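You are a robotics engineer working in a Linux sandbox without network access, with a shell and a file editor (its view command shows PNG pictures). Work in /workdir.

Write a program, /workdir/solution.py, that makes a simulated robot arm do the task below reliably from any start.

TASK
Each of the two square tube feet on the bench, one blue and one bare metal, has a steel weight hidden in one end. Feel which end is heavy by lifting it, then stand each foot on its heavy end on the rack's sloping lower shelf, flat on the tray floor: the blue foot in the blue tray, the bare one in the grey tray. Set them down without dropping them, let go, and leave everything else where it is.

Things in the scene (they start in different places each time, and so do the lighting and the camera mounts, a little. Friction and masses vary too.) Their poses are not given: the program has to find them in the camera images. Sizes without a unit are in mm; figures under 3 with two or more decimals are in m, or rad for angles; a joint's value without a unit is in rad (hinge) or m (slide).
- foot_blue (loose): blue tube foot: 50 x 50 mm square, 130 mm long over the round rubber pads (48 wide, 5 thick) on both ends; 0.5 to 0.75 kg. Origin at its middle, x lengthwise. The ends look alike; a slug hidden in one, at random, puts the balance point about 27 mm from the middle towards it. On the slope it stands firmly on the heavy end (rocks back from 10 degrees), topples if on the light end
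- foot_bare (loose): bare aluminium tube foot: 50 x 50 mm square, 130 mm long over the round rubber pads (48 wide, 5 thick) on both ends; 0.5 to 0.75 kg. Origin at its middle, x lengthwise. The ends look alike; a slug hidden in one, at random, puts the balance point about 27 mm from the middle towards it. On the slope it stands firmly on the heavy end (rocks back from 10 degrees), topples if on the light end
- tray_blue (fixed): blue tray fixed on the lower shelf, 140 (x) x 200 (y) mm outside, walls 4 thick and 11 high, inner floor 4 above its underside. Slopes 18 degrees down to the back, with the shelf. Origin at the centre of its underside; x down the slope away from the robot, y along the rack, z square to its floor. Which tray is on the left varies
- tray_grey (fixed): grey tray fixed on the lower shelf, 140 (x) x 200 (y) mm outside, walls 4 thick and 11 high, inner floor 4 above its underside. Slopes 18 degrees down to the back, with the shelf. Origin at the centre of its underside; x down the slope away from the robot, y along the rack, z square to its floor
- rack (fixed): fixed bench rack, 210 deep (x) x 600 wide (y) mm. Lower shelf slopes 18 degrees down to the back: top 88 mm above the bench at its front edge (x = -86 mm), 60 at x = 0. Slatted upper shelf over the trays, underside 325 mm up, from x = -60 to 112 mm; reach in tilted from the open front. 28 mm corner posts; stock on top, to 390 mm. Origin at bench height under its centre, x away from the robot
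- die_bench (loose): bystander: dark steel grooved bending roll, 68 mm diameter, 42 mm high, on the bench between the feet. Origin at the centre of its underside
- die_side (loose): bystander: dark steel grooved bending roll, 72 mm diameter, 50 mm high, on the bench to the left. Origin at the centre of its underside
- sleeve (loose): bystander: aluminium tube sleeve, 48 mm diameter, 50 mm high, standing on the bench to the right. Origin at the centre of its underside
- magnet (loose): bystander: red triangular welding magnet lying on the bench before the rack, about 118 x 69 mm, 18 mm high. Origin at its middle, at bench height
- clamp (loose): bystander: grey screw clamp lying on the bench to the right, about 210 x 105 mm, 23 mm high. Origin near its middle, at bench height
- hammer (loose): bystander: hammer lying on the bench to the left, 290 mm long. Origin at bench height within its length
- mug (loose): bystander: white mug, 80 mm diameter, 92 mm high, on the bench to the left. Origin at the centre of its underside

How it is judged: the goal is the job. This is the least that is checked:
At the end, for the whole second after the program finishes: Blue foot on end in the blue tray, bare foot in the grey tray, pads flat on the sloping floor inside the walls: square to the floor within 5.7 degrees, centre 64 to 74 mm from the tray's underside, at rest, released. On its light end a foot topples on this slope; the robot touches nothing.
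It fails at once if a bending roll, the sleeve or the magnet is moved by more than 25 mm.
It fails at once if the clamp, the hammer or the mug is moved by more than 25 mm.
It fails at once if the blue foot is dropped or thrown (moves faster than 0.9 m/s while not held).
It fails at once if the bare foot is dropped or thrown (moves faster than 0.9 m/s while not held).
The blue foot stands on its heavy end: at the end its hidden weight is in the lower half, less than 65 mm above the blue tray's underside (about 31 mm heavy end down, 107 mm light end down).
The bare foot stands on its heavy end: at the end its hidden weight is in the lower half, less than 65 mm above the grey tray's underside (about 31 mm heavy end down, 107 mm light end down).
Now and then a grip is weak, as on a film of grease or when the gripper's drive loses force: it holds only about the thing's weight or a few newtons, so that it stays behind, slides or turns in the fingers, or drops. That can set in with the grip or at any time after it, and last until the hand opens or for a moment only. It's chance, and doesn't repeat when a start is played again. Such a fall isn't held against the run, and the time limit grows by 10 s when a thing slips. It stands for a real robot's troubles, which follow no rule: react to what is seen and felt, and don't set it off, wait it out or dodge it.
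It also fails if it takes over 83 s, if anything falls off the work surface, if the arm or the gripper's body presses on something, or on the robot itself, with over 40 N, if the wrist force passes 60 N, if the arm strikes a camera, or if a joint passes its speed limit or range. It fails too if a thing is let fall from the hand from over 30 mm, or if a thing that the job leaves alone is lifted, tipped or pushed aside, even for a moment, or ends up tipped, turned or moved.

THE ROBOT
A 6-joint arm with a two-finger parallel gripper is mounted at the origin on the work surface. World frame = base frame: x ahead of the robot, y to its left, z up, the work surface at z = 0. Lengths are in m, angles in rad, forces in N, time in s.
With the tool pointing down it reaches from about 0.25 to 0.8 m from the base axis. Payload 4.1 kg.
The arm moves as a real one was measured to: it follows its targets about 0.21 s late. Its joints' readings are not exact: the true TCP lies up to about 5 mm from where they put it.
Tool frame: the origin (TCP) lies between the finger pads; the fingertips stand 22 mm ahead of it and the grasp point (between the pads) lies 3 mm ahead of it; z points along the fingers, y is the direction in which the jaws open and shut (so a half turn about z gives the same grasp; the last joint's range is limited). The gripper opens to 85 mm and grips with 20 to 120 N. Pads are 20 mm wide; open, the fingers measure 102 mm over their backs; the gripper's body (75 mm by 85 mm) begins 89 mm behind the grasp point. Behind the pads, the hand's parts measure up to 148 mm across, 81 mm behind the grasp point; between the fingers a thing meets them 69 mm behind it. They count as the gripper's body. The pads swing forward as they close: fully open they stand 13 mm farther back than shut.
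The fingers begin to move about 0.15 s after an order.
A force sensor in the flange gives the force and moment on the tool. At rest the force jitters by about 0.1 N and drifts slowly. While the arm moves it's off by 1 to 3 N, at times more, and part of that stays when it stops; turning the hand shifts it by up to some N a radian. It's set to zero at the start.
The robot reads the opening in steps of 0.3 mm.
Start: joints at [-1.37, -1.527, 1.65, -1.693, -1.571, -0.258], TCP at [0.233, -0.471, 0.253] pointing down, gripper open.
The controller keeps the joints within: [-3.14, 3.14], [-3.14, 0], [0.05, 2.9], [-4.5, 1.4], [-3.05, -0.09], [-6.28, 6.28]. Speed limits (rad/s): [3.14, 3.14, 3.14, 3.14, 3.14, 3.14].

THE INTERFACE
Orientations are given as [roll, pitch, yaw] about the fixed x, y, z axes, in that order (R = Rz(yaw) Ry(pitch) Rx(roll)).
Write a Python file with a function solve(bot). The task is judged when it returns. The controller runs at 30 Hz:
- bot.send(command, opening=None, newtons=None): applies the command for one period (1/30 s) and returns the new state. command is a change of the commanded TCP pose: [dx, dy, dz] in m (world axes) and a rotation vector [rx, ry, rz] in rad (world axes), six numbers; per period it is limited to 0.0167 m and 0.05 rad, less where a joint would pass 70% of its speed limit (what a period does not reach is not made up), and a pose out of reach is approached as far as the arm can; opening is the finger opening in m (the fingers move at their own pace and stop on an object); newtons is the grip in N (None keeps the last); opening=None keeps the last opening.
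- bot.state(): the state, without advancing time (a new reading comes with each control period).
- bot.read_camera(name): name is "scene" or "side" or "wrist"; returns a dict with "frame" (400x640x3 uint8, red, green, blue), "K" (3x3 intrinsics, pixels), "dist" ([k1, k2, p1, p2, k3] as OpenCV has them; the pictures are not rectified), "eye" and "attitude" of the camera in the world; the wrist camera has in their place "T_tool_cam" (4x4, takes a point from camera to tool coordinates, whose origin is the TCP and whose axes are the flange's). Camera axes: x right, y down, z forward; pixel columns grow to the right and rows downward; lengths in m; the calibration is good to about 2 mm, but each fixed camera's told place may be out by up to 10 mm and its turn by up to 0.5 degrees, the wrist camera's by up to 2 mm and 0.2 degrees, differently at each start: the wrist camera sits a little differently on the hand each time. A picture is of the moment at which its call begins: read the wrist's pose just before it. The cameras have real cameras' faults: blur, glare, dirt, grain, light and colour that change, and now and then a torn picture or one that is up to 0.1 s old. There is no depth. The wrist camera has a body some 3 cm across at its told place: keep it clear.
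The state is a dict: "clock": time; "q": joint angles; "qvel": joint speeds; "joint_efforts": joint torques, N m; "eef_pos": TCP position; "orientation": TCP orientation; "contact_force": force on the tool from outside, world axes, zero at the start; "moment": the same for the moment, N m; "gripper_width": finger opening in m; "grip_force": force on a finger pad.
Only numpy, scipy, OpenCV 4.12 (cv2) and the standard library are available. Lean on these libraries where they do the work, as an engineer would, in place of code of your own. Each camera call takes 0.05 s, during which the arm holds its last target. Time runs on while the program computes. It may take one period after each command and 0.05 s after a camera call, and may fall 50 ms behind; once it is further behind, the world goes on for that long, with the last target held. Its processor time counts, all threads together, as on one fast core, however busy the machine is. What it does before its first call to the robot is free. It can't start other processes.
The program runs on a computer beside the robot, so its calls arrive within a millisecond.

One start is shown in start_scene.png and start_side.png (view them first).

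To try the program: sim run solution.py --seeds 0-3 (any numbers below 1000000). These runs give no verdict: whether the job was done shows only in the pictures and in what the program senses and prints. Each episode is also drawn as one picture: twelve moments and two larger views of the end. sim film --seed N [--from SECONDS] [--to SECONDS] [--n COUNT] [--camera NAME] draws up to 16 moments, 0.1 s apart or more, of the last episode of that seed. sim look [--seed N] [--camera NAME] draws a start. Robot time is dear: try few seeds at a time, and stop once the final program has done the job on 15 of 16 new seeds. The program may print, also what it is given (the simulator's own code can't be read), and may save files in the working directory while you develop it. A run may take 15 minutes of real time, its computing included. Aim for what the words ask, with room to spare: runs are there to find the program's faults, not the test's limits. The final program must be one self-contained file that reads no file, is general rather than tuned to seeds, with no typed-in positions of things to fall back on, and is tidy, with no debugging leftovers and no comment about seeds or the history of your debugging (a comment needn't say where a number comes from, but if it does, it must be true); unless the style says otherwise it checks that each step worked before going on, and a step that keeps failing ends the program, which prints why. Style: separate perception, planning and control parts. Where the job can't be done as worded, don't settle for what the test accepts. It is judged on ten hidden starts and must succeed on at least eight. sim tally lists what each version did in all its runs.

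View /workdir/start_scene.png

View /workdir/start_side.png

```bash
cd /workdir; ls -la; sim --help; sim run --help; sim look --help; sim film --help; nproc; python3 -c "import cv2,scipy,numpy;print(cv2.__version__,scipy.__version__,numpy.__version__)"; pip list 2>/dev/null
```

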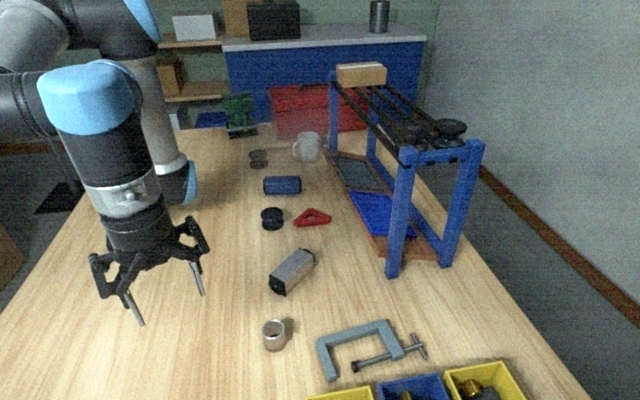

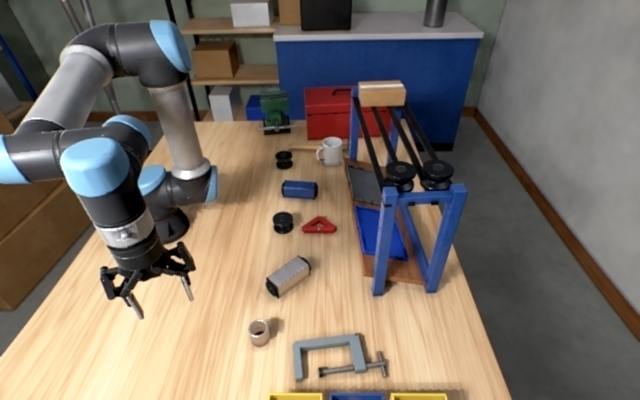

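```text
total 756
drwxr-xr-x  3 agent agent   4096 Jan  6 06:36 .
drwxr-xr-x 23 root  root    4096 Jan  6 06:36 ..
drwxr-xr-x  2 agent agent   4096 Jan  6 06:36 pics
-rw-r--r--  1 agent agent 438151 Jan  1  1970 start_scene.png
-rw-r--r--  1 agent agent 323322 Jan  1  1970 start_side.png
usage: sim [-h] {run,look,film,tally} ...

positional arguments:
  {run,look,film,tally}

options:
  -h, --help            show this help message and exit
usage: sim run [-h] [--seeds SEEDS] [--film] program

positional arguments:
  program

options:
  -h, --help     show this help message and exit
  --seeds SEEDS
  --film
usage: sim look [-h] [--seed SEED] [--camera CAMERA]

options:
  -h, --help       show this help message and exit
  --seed SEED
  --camera CAMERA
usage: sim film [-h] [--seed SEED] [--from START] [--to STOP] [--n N]
                [--camera CAMERA]

options:
  -h, --help       show this help message and exit
  --seed SEED
  --from START
  --to STOP
  --n N
  --camera CAMERA
4
4.12.0 1.16.1 2.3.5
```

```bash
cd /workdir; ls pics; for s in 1 2 3 4 5 6; do sim look --seed $s --camera side; done; sim look --seed 1 --camera wrist; sim tally; ls pics; which gcc g++; python3 -c "import matplotlib"
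```

```text
picture: /workdir/pics/look_1.png
picture: /workdir/pics/look_2.png
picture: /workdir/pics/look_3.png
picture: /workdir/pics/look_4.png
picture: /workdir/pics/look_5.png
picture: /workdir/pics/look_6.png
picture: /workdir/pics/look_7.png
no runs yet
look_1.png
look_2.png
look_3.png
look_4.png
look_5.png
look_6.png
look_7.png
which: no gcc in (/usr/local/sbin:/usr/local/bin:/usr/sbin:/usr/bin:/sbin:/bin)
which: no g++ in (/usr/local/sbin:/usr/local/bin:/usr/sbin:/usr/bin:/sbin:/bin)
Traceback (most recent call last):
  File "<string>", line 1, in <module>
    import matplotlib
ModuleNotFoundError: No module named 'matplotlib'
```

```bash
cd /workdir; python3 -c "
import cv2,numpy as np
im=[cv2.imread(f'pics/look_{i}.png') for i in range(1,8)]
print([i.shape for i in im])
cv2.imwrite('m.png',np.vstack([np.hstack(im[0:2]),np.hstack(im[2:4]),np.hstack(im[4:6])]))"
```

View /workdir/m.png

View /workdir/pics/look_7.png

```text
[(400, 640, 3), (400, 640, 3), (400, 640, 3), (400, 640, 3), (400, 640, 3), (400, 640, 3), (400, 640, 3)]
```

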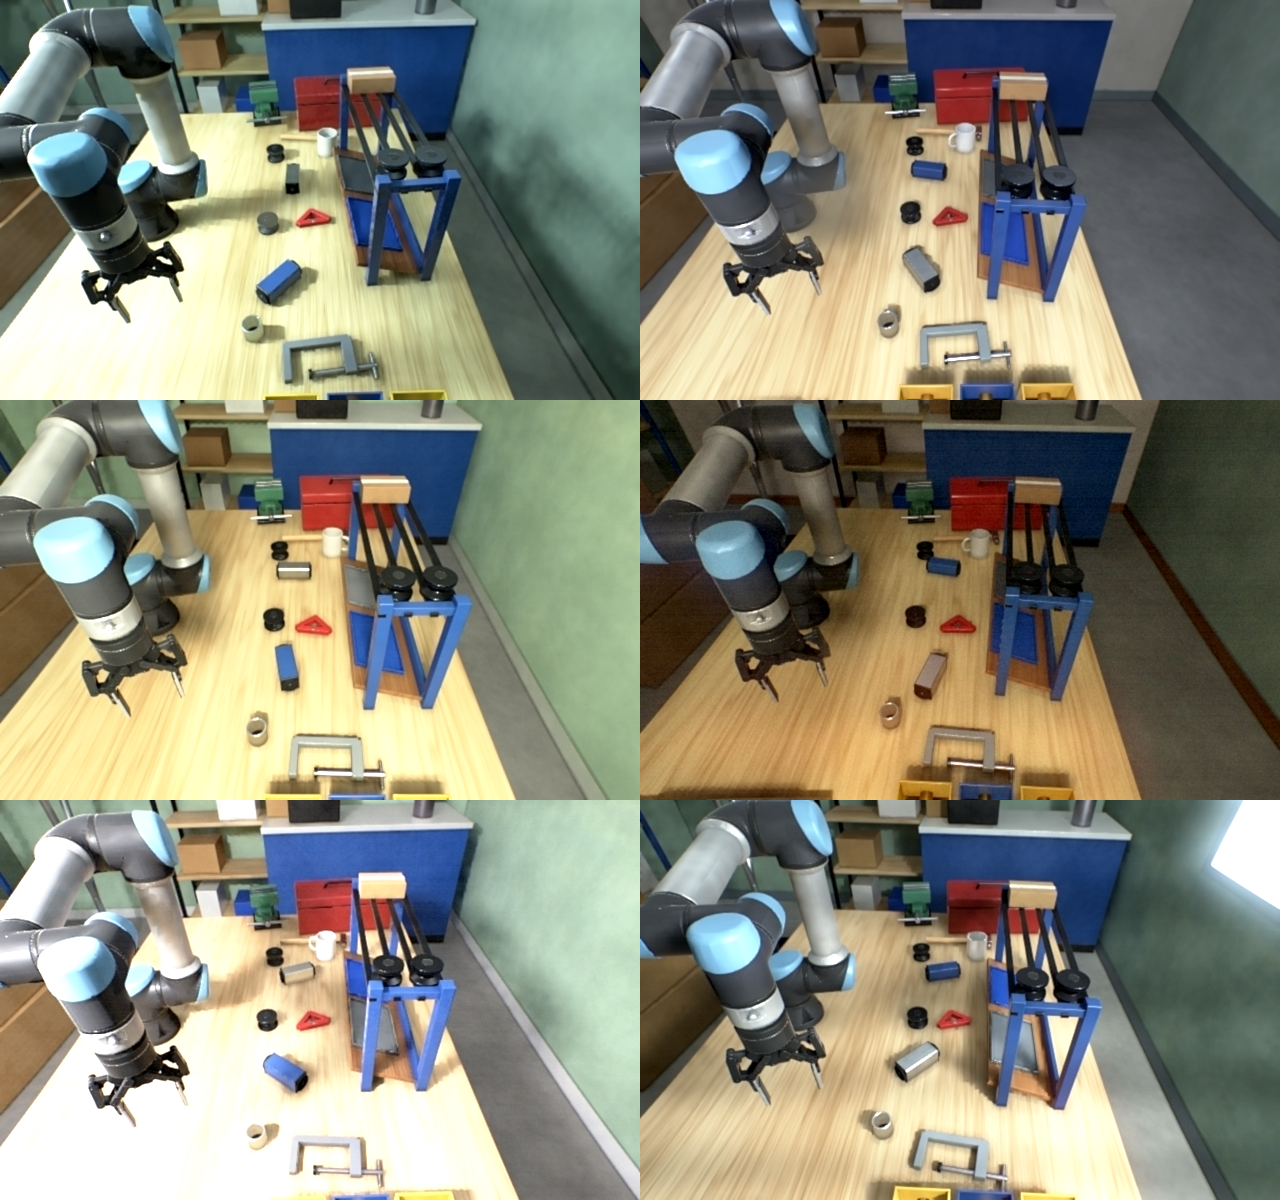

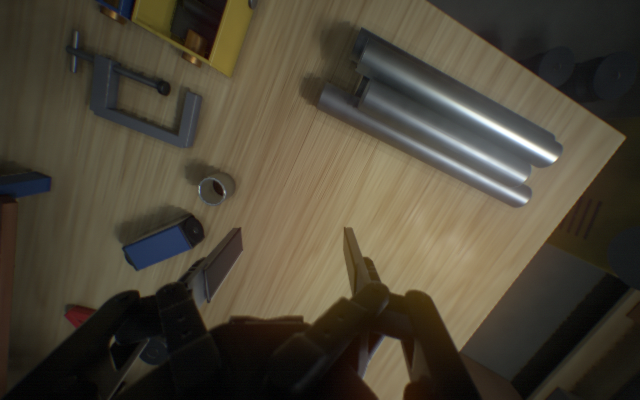

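```bash
cd /workdir; mkdir -p d; cat > probe0.py <<'E'
import numpy as np, pickle
def solve(bot):
    np.set_printoptions(precision=4,suppress=True)
    print(bot.state())
    for n in ("scene","side","wrist"):
        c=bot.read_camera(n); print(n,{k:v for k,v in c.items() if k!='frame'})
    print([a for a in dir(bot) if not a.startswith('_')])
E
sim run probe0.py --seeds 1-2
```

```text
seed 1: ran (1.45 s)
  peaks (forces smoothed over 0.04 s; joint_speed as a share of its limit): {'wrist_N': 0.03, 'joint_speed': 0.0}
  printed:
    {'clock': 0.0, 'q': array([-1.3701, -1.5271,  1.6496, -1.6932, -1.5708, -0.2581]), 'qvel': array([-0.0005,  0.0005, -0.002 , -0.0005,  0.0026,  0.002 ]), 'joint_efforts': array([  0.0453, -24.8998, -22.9393,  -2.56  ,   0.0401,   0.0403]), 'eef_pos': array([ 0.2325, -0.4707,  0.2532]), 'orientation': array([-3.1416,  0.0001, -1.112 ]), 'contact_force': array([0., 0., 0.]), 'moment': array([0.0099, 0.0066, 0.0037]), 'grip_force': 0.0, 'gripper_width': 0.085386}
    scene {'K': array([[355.4889,   0.    , 319.5   ],
           [  0.    , 355.4889, 199.5   ],
           [  0.    ,   0.    ,   1.    ]]), 'dist': array([-0.05,  0.06,  0.  ,  0.  ,  0.  ]), 'eye': array([ 0.4067, -0.8771,  0.6737]), 'attitude': array([-2.1577, -0.0064, -0.1361])}
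    side {'K': array([[355.4889,   0.    , 319.5   ],
           [  0.    , 355.4889, 199.5   ],
           [  0.    ,   0.    ,   1.    ]]), 'dist': array([-0.05,  0.06,  0.  ,  0.  ,  0.  ]), 'eye': array([ 0.5492, -0.8397,  0.8132]), 'attitude': array([-2.2841,  0.023 , -0.0192])}
    wrist {'K': array([[224.6667,   0.    , 319.2333],
           [  0.    , 240.3   , 198.4333],
           [  0.    ,   0.    ,   1.    ]]), 'dist': array([0., 0., 0., 0., 0.]), 'T_tool_cam': array([[-0.0002, -0.9638, -0.2665,  0.0808],
           [ 1.    , -0.0004,  0.0009,  0.0219],
           [-0.0009, -0.2665,  0.9638, -0.1663],
           [ 0.    ,  0.    ,  0.    ,  1.    ]])}
    ['MotionError', 'read_camera', 'send', 'state']
seed 2: ran (1.45 s)
  peaks (forces smoothed over 0.04 s; joint_speed as a share of its limit): {'wrist_N': 0.03, 'joint_speed': 0.0}
  printed:
    {'clock': 0.0, 'q': array([-1.3701, -1.5271,  1.6496, -1.6932, -1.5708, -0.2581]), 'qvel': array([-0.0008, -0.001 ,  0.0017,  0.0005,  0.0014, -0.002 ]), 'joint_efforts': array([  0.0361, -24.9378, -22.9624,  -2.5673,  -0.0037,  -0.031 ]), 'eef_pos': array([ 0.2325, -0.4707,  0.2532]), 'orientation': array([-3.1416,  0.0001, -1.112 ]), 'contact_force': array([0., 0., 0.]), 'moment': array([-0.0002,  0.0014,  0.0011]), 'grip_force': 0.0, 'gripper_width': 0.085386}
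    scene {'K': array([[355.4889,   0.    , 319.5   ],
           [  0.    , 355.4889, 199.5   ],
           [  0.    ,   0.    ,   1.    ]]), 'dist': array([-0.05,  0.06,  0.  ,  0.  ,  0.  ]), 'eye': array([ 0.4202, -0.8475,  0.6977]), 'attitude': array([-2.2001,  0.0245, -0.1646])}
    side {'K': array([[355.4889,   0.    , 319.5   ],
           [  0.    , 355.4889, 199.5   ],
           [  0.    ,   0.    ,   1.    ]]), 'dist': array([-0.05,  0.06,  0.  ,  0.  ,  0.  ]), 'eye': array([ 0.5466, -0.8333,  0.8357]), 'attitude': array([-2.3076, -0.0137, -0.0081])}
    wrist {'K': array([[224.6667,   0.    , 319.2333],
           [  0.    , 240.3   , 198.4333],
           [  0.    ,   0.    ,   1.    ]]), 'dist': array([0., 0., 0., 0., 0.]), 'T_tool_cam': array([[-0.0002, -0.9638, -0.2665,  0.0808],
           [ 1.    , -0.0004,  0.0009,  0.0219],
           [-0.0009, -0.2665,  0.9638, -0.1663],
           [ 0.    ,  0.    ,  0.    ,  1.    ]])}
    ['MotionError', 'read_camera', 'send', 'state']
2 run
```

```bash
cd /workdir; cat > k.py <<'E'
import numpy as np, cv2
from scipy.spatial.transform import Rotation as Ro
np.set_printoptions(precision=4,suppress=True)
D=[.1625,0,0,.1333,.0997,.0996];A=[0,-.425,-.3922,0,0,0];AL=[np.pi/2,0,0,np.pi/2,-np.pi/2,0]
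def fk(q):
    T=np.diag([-1.,-1,1,1]);o=[]
    for t,d,a,al in zip(q,D,A,AL):
        c,s,ca,sa=np.cos(t),np.sin(t),np.cos(al),np.sin(al)
        T=T@np.array([[c,-s*ca,s*sa,a*c],[s,c*ca,-c*sa,a*s],[0,sa,ca,d],[0,0,0,1]]);o.append(T)
    return o
T=fk([-1.3701, -1.5271,  1.6496, -1.6932, -1.5708, -0.2581])[-1]
print(T);R=Ro.from_euler('xyz',[-3.1416,  0.0001, -1.112 ]).as_matrix();print(T[:3,:3].T@R,T[:3,:3].T@(np.array([ 0.2325, -0.4707,  0.2532])-T[:3,3]))
def bp(eye,att,px,z=0):
    K=np.array([[355.49,0,319.5],[0,355.49,199.5],[0,0,1]])
    u=cv2.undistortPoints(np.array([[px]],float),K,np.array([-.05,.06,0,0,0]))[0,0]
    d=Ro.from_euler('xyz',att).as_matrix()@[*u,1];return eye+d*(z-eye[2])/d[2]
e,a=np.array([ 0.5492, -0.8397,  0.8132]),[-2.2841,  0.023 , -0.0192]
for n,p,z in [('post',(373,283),0),('post',(427,279),0),('blue',(279,282),.025),('bare',(292,178),.025),('die',(267,222),.02),('mag',(314,218),.01),('mug',(326,143),.045),('sleeve',(253,328),.025),('dieside',(276,153),.025),('clamp',(320,360),0),('corner',(510,400),0),('corner',(0,385),0),('c',(180,113),0)]: print(n,bp(e,a,p,z))
e,a=np.array([ 0.5466, -0.8333,  0.8357]),[-2.3076, -0.0137, -0.0081]
for n,p,z in [('post',(353,298),0),('post',(409,300),0),('bare',(281,268),.025),('blue',(289,170),.025),('die',(270,212),.02),('mag',(310,216),.01),('mug',(325,137),.045)]: print(n,bp(e,a,p,z))
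E
python3 k.py
```

```text
[[-0.8966 -0.4429 -0.      0.2318]
 [-0.4429  0.8966  0.0001 -0.4708]
 [-0.      0.0001 -1.      0.4396]
 [ 0.      0.      0.      1.    ]]
[[ 0.  1.  0.]
 [-1.  0.  0.]
 [ 0. -0.  1.]] [-0.0007 -0.0003  0.1864]
post [ 0.6887 -0.2566  0.    ]
post [ 0.8396 -0.2494  0.    ]
blue [ 0.4333 -0.2622  0.025 ]
bare [0.4504 0.1964 0.025 ]
die [ 0.3786 -0.0248  0.02  ]
mag [ 0.5289 -0.0024  0.01  ]
mug [0.5816 0.3969 0.045 ]
sleeve [ 0.3791 -0.3949  0.025 ]
dieside [0.3792 0.3653 0.025 ]
clamp [ 0.5388 -0.4659  0.    ]
corner [ 0.9367 -0.5622  0.    ]
corner [-0.168  -0.4925  0.    ]
c [-0.1383  0.7957  0.    ]
post [ 0.6525 -0.3062  0.    ]
post [ 0.8031 -0.3129  0.    ]
bare [ 0.4548 -0.2259  0.025 ]
blue [0.4524 0.2233 0.025 ]
die [0.4021 0.0036 0.02  ]
mag [ 0.5334 -0.0042  0.01  ]
mug [0.5902 0.4212 0.045 ]
```

```bash
cd /workdir; cat > probe1.py <<'E'
import numpy as np, pickle
from scipy.spatial.transform import Rotation as Ro, Slerp
def pose(pitch,yaw): return (Ro.from_euler('z',yaw)*Ro.from_euler('y',-pitch)*Ro.from_euler('x',np.pi))
def solve(bot):
    s=bot.state(); P=[s['eef_pos'].copy(),Ro.from_euler('xyz',s['orientation'])]; log=[]; shots=[]
    def go(p,R,T):
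        p0,R0=P; rv=(R*R0.inv()).as_rotvec(); n=int(T*30); u=np.linspace(0,1,n+1); u=u*u*(3-2*u)
        for du in np.diff(u): log.append(bot.send(np.r_[(np.array(p)-p0)*du,rv*du]))
        P[:]=np.array(p),R
        for _ in range(14): log.append(bot.send(np.zeros(6)))
        print(np.round(log[-1]['eef_pos']-p,4),np.round(log[-1]['q'],2),np.round(log[-1]['contact_force'],2),np.round(log[-1]['moment'],3))
    def snap(n):
        st=bot.state(); c=bot.read_camera(n); c['state']=st; c['name']=n; shots.append(c)
    snap('scene');snap('side')
    go([.36,-.24,.22],pose(0,0),1.5);snap('wrist');snap('wrist')
    go([.36,0,.22],pose(0,0),1.);snap('wrist')
    go([.36,.2,.22],pose(0,0),1.);snap('wrist');snap('scene');snap('side')
    go([.52,.12,.2],pose(.8,0),1.2);snap('wrist')
    go([.52,-.14,.2],pose(.8,0),1.2);snap('wrist')
    pickle.dump((shots,log),open('d/s_%d.pkl'%int(abs(shots[0]['eye'][0])*1e6),'wb')); print(int(abs(shots[0]['eye'][0])*1e6))
E
time sim run probe1.py --seeds 1-6; ls d pics
```

```text
seed 1: ran (10.03 s)
  peaks (forces smoothed over 0.04 s; joint_speed as a share of its limit): {'wrist_N': 1.17, 'joint_speed': 0.52}
  printed:
    [-0.0001 -0.0002  0.    ] [-0.9  -1.74  1.94 -1.76 -1.57 -0.9 ] [1.85 5.3  0.12] [ 0.024 -0.018  0.094]
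    [ 0.     -0.0005  0.    ] [-0.38 -1.94  2.08 -1.71 -1.57 -0.38] [ 2.63  5.53 -0.34] [ 0.037 -0.007  0.104]
    [ 0.     -0.0004 -0.    ] [ 0.17 -1.8   1.98 -1.75 -1.57  0.17] [2.23 5.3  0.42] [ 0.019 -0.03   0.089]
    [-0.0002  0.0001 -0.    ] [-0.04 -1.71  2.42 -3.08 -1.54 -0.03] [-2.16  5.67  2.76] [-0.066  1.147  0.073]
    [0.     0.0004 0.    ] [-0.82 -1.75  2.41 -2.84 -1.02 -0.64] [-2.46  5.59  2.55] [-0.063  1.147  0.064]
    406703
seed 2: ran (10.03 s)
  peaks (forces smoothed over 0.04 s; joint_speed as a share of its limit): {'wrist_N': 1.17, 'joint_speed': 0.52}
  printed:
    [-0.0001 -0.0002  0.    ] [-0.9  -1.74  1.94 -1.76 -1.57 -0.9 ] [-0.04  1.54 -0.11] [-0.007  0.004 -0.003]
    [ 0.     -0.0005  0.    ] [-0.38 -1.94  2.08 -1.71 -1.57 -0.38] [0.08 1.53 0.29] [-0.015  0.008  0.002]
    [ 0.     -0.0004 -0.    ] [ 0.17 -1.8   1.98 -1.75 -1.57  0.17] [-0.18  1.51 -0.16] [-0.012  0.015 -0.006]
    [-0.0002  0.0001 -0.    ] [-0.04 -1.71  2.42 -3.08 -1.54 -0.03] [-1.19  1.92  0.87] [-0.037  1.203 -0.034]
    [0.     0.0004 0.    ] [-0.82 -1.75  2.41 -2.84 -1.02 -0.64] [-1.    1.78  0.8 ] [-0.037  1.209 -0.027]
    420205
seed 3: ran (10.03 s)
  peaks (forces smoothed over 0.04 s; joint_speed as a share of its limit): {'wrist_N': 1.17, 'joint_speed': 0.52}
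  printed:
    [-0.0001 -0.0002  0.    ] [-0.9  -1.74  1.94 -1.76 -1.57 -0.9 ] [-1.79 -0.26 -0.65] [ 0.005  0.036 -0.002]
    [ 0.     -0.0005  0.    ] [-0.38 -1.94  2.08 -1.71 -1.57 -0.38] [-1.59 -0.13 -0.77] [0.011 0.031 0.001]
    [ 0.     -0.0004  0.    ] [ 0.17 -1.8   1.98 -1.75 -1.57  0.17] [-1.44 -0.07 -0.76] [-0.     0.035 -0.002]
    [-0.0002  0.0001 -0.    ] [-0.04 -1.71  2.42 -3.08 -1.54 -0.03] [-1.95  0.35 -0.92] [-0.014  1.23  -0.004]
    [0.     0.0004 0.    ] [-0.82 -1.75  2.41 -2.84 -1.02 -0.64] [-1.58  0.7  -1.11] [-0.017  1.233  0.003]
    420731
seed 4: ran (10.03 s)
  peaks (forces smoothed over 0.04 s; joint_speed as a share of its limit): {'wrist_N': 1.17, 'joint_speed': 0.52}
  printed:
    [-0.0001 -0.0002  0.    ] [-0.9  -1.74  1.94 -1.76 -1.57 -0.9 ] [ 4.02 -1.37  0.03] [-0.044 -0.129  0.03 ]
    [ 0.     -0.0005  0.    ] [-0.38 -1.94  2.08 -1.71 -1.57 -0.38] [ 4.55 -1.56 -0.11] [-0.038 -0.13   0.04 ]
    [ 0.     -0.0004  0.    ] [ 0.17 -1.8   1.98 -1.75 -1.57  0.17] [ 3.85 -0.99 -0.24] [-0.024 -0.112  0.038]
    [-0.0002  0.0001 -0.    ] [-0.04 -1.71  2.42 -3.08 -1.54 -0.03] [ 2.53 -1.58 -0.32] [-0.046  1.148 -0.011]
    [0.     0.0004 0.    ] [-0.82 -1.75  2.41 -2.84 -1.02 -0.64] [ 2.53 -1.52 -0.25] [-0.055  1.147 -0.008]
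    417875
seed 5: ran (10.03 s)
  peaks (forces smoothed over 0.04 s; joint_speed as a share of its limit): {'wrist_N': 1.17, 'joint_speed': 0.52}
  printed:
    [-0.0001 -0.0002  0.    ] [-0.9  -1.74  1.94 -1.76 -1.57 -0.9 ] [-1.82 -2.99 -0.04] [-0.177  0.116  0.142]
    [ 0.     -0.0005  0.    ] [-0.38 -1.94  2.08 -1.71 -1.57 -0.38] [-2.02 -2.79 -0.39] [-0.187  0.123  0.135]
    [ 0.     -0.0004  0.    ] [ 0.17 -1.8   1.98 -1.75 -1.57  0.17] [-1.78 -2.27  0.41] [-0.146  0.122  0.119]
    [-0.0002  0.0001 -0.    ] [-0.04 -1.71  2.42 -3.08 -1.54 -0.03] [-5.61 -2.53 -4.3 ] [-0.302  1.649  0.116]
    [0.     0.0004 0.    ] [-0.82 -1.75  2.41 -2.84 -1.02 -0.64] [-4.96 -2.47 -4.16] [-0.306  1.625  0.102]
    410419
seed 6: ran (10.03 s)
  peaks (forces smoothed over 0.04 s; joint_speed as a share of its limit): {'wrist_N': 1.17, 'joint_speed': 0.52}
  printed:
    [-0.0001 -0.0002  0.    ] [-0.9  -1.74  1.94 -1.76 -1.57 -0.9 ] [-5.16 -0.86 -0.2 ] [-0.023  0.161 -0.12 ]
    [ 0.     -0.0005  0.    ] [-0.38 -1.94  2.08 -1.71 -1.57 -0.38] [-4.88 -1.18  0.02] [-0.031  0.165 -0.117]
    [ 0.     -0.0004  0.    ] [ 0.17 -1.8   1.98 -1.75 -1.57  0.17] [-5.11 -0.82 -0.31] [-0.038  0.154 -0.131]
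    [-0.0002  0.0001 -0.    ] [-0.04 -1.71  2.42 -3.08 -1.54 -0.03] [-2.87 -0.5  -1.42] [ 0.017  1.303 -0.084]
    [0.     0.0004 0.    ] [-0.82 -1.75  2.41 -2.84 -1.02 -0.64] [-2.87 -0.24 -1.19] [ 0.02   1.319 -0.077]
    404783
seed 1 drawn, picture: /workdir/pics/film_8_1.png
seed 2 drawn, picture: /workdir/pics/film_8_2.png
seed 3 drawn, picture: /workdir/pics/film_8_3.png
seed 4 drawn, picture: /workdir/pics/film_8_4.png
seed 5 drawn, picture: /workdir/pics/film_8_5.png
seed 6 drawn, picture: /workdir/pics/film_8_6.png
6 run
d:
s_404783.pkl
s_406703.pkl
s_410419.pkl
s_417875.pkl
s_420205.pkl
s_420731.pkl

pics:
film_8_1.png
film_8_2.png
film_8_3.png
film_8_4.png
film_8_5.png
film_8_6.png
look_1.png
look_2.png
look_3.png
look_4.png
look_5.png
look_6.png
look_7.png

real	0m59.997s
user	0m0.063s
sys	0m0.012s
```

```bash
cd /workdir; cat > mont.py <<'E'
import pickle,glob,cv2,numpy as np
fs=sorted(glob.glob('d/s_*.pkl'))
for k,part in enumerate((fs[:3],fs[3:])):
    cols=[]
    for f in part:
        sh,_=pickle.load(open(f,'rb'))
        w=[s['frame'][...,::-1] for s in sh if s['name']=='wrist']
        cols.append(np.vstack([w[0],w[3],w[4],w[5]]))
    cv2.imwrite(f'm{k}.png',np.hstack(cols))
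E
python3 mont.py
```

View /workdir/m0.png

View /workdir/m1.png

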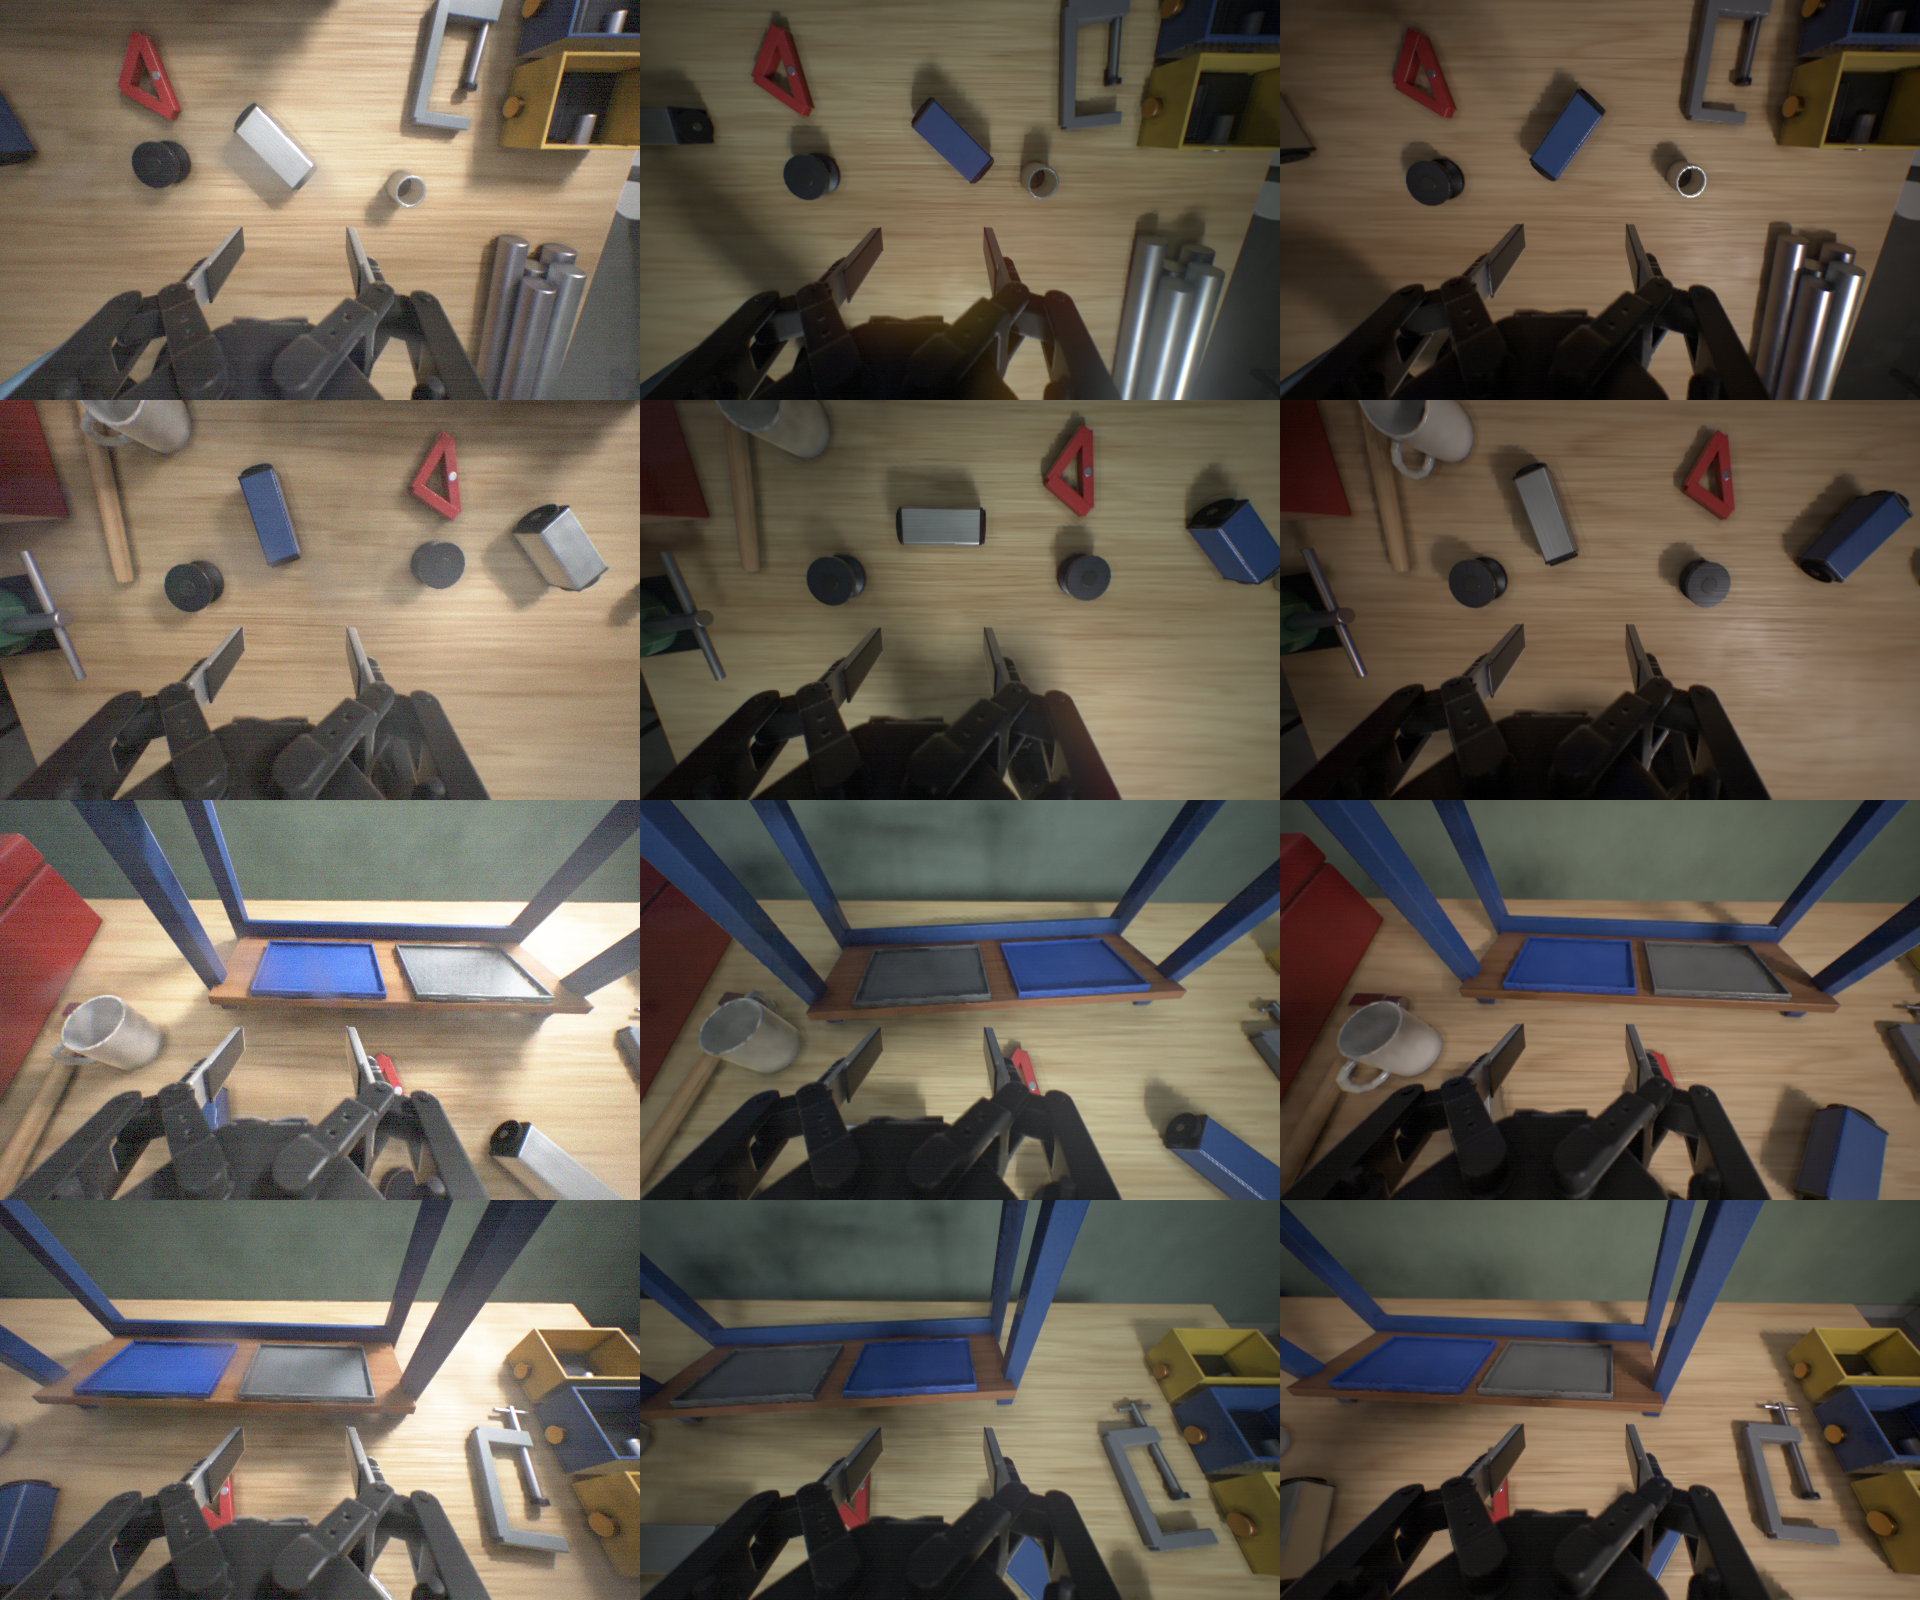

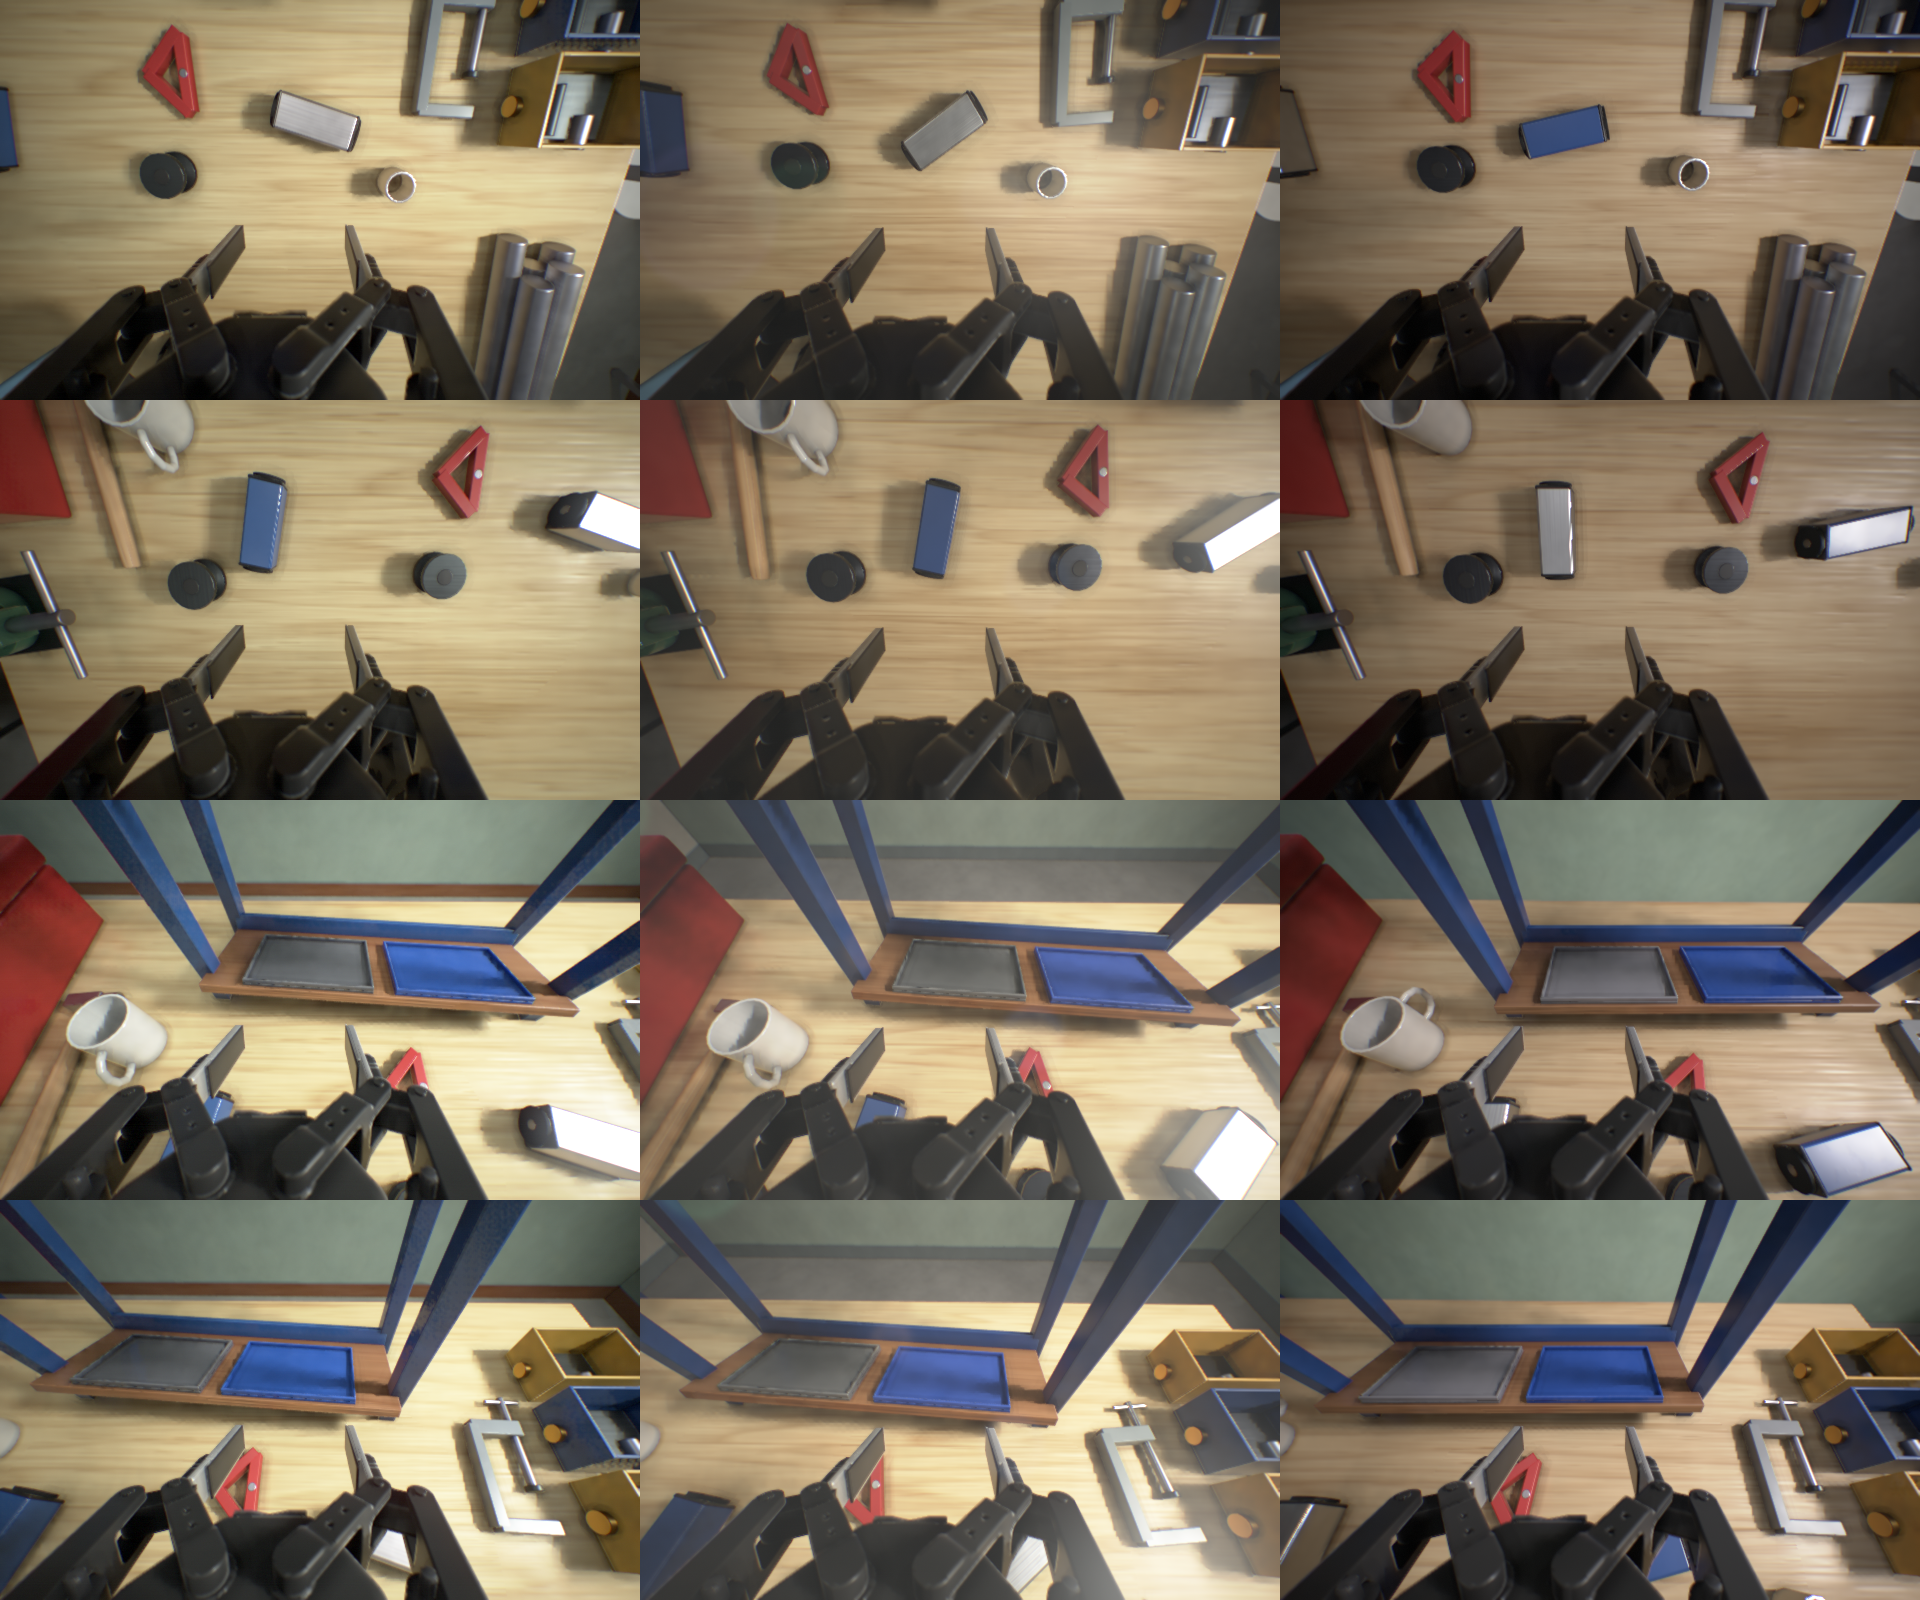

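```bash
cd /workdir; cat > o.py <<'E'
import pickle,glob,cv2,numpy as np
from scipy.spatial.transform import Rotation as Ro
def Tof(s):
    T=np.eye(4);T[:3,:3]=Ro.from_euler('xyz',s['state']['orientation']).as_matrix();T[:3,3]=s['state']['eef_pos'];return T@s['T_tool_cam']
def ortho(s,z,x0,x1,y0,y1,res):
    X,Y=np.meshgrid(np.arange(x1,x0,-res),np.arange(y1,y0,-res),indexing='ij')
    P=np.stack([X,Y,z(X,Y)+0*X],-1);T=Tof(s);C=(P-T[:3,3])@T[:3,:3];u=C@s['K'].T;u=(u[...,:2]/u[...,2:]).astype('f')
    return cv2.remap(s['frame'],u,None,cv2.INTER_CUBIC)[...,::-1]
rows=[]
for f in sorted(glob.glob('d/s_*.pkl')):
    sh,_=pickle.load(open(f,'rb'));w=[s for s in sh if s['name']=='wrist']
    rows.append(np.hstack([ortho(w[0],lambda x,y:.05,.35,.55,-.35,-.15,.0008)[:250,:250],ortho(w[3],lambda x,y:.05,.35,.55,.13,.33,.0008)[:250,:250],ortho(w[4],lambda x,y:.065-(x-.75)*.325,.6,.9,-.35,.35,.0012)[:250],ortho(w[5],lambda x,y:.065-(x-.75)*.325,.6,.9,-.35,.35,.0012)[:250]]))
cv2.imwrite('m.png',np.vstack(rows))
E
python3 o.py
```

View /workdir/m.png

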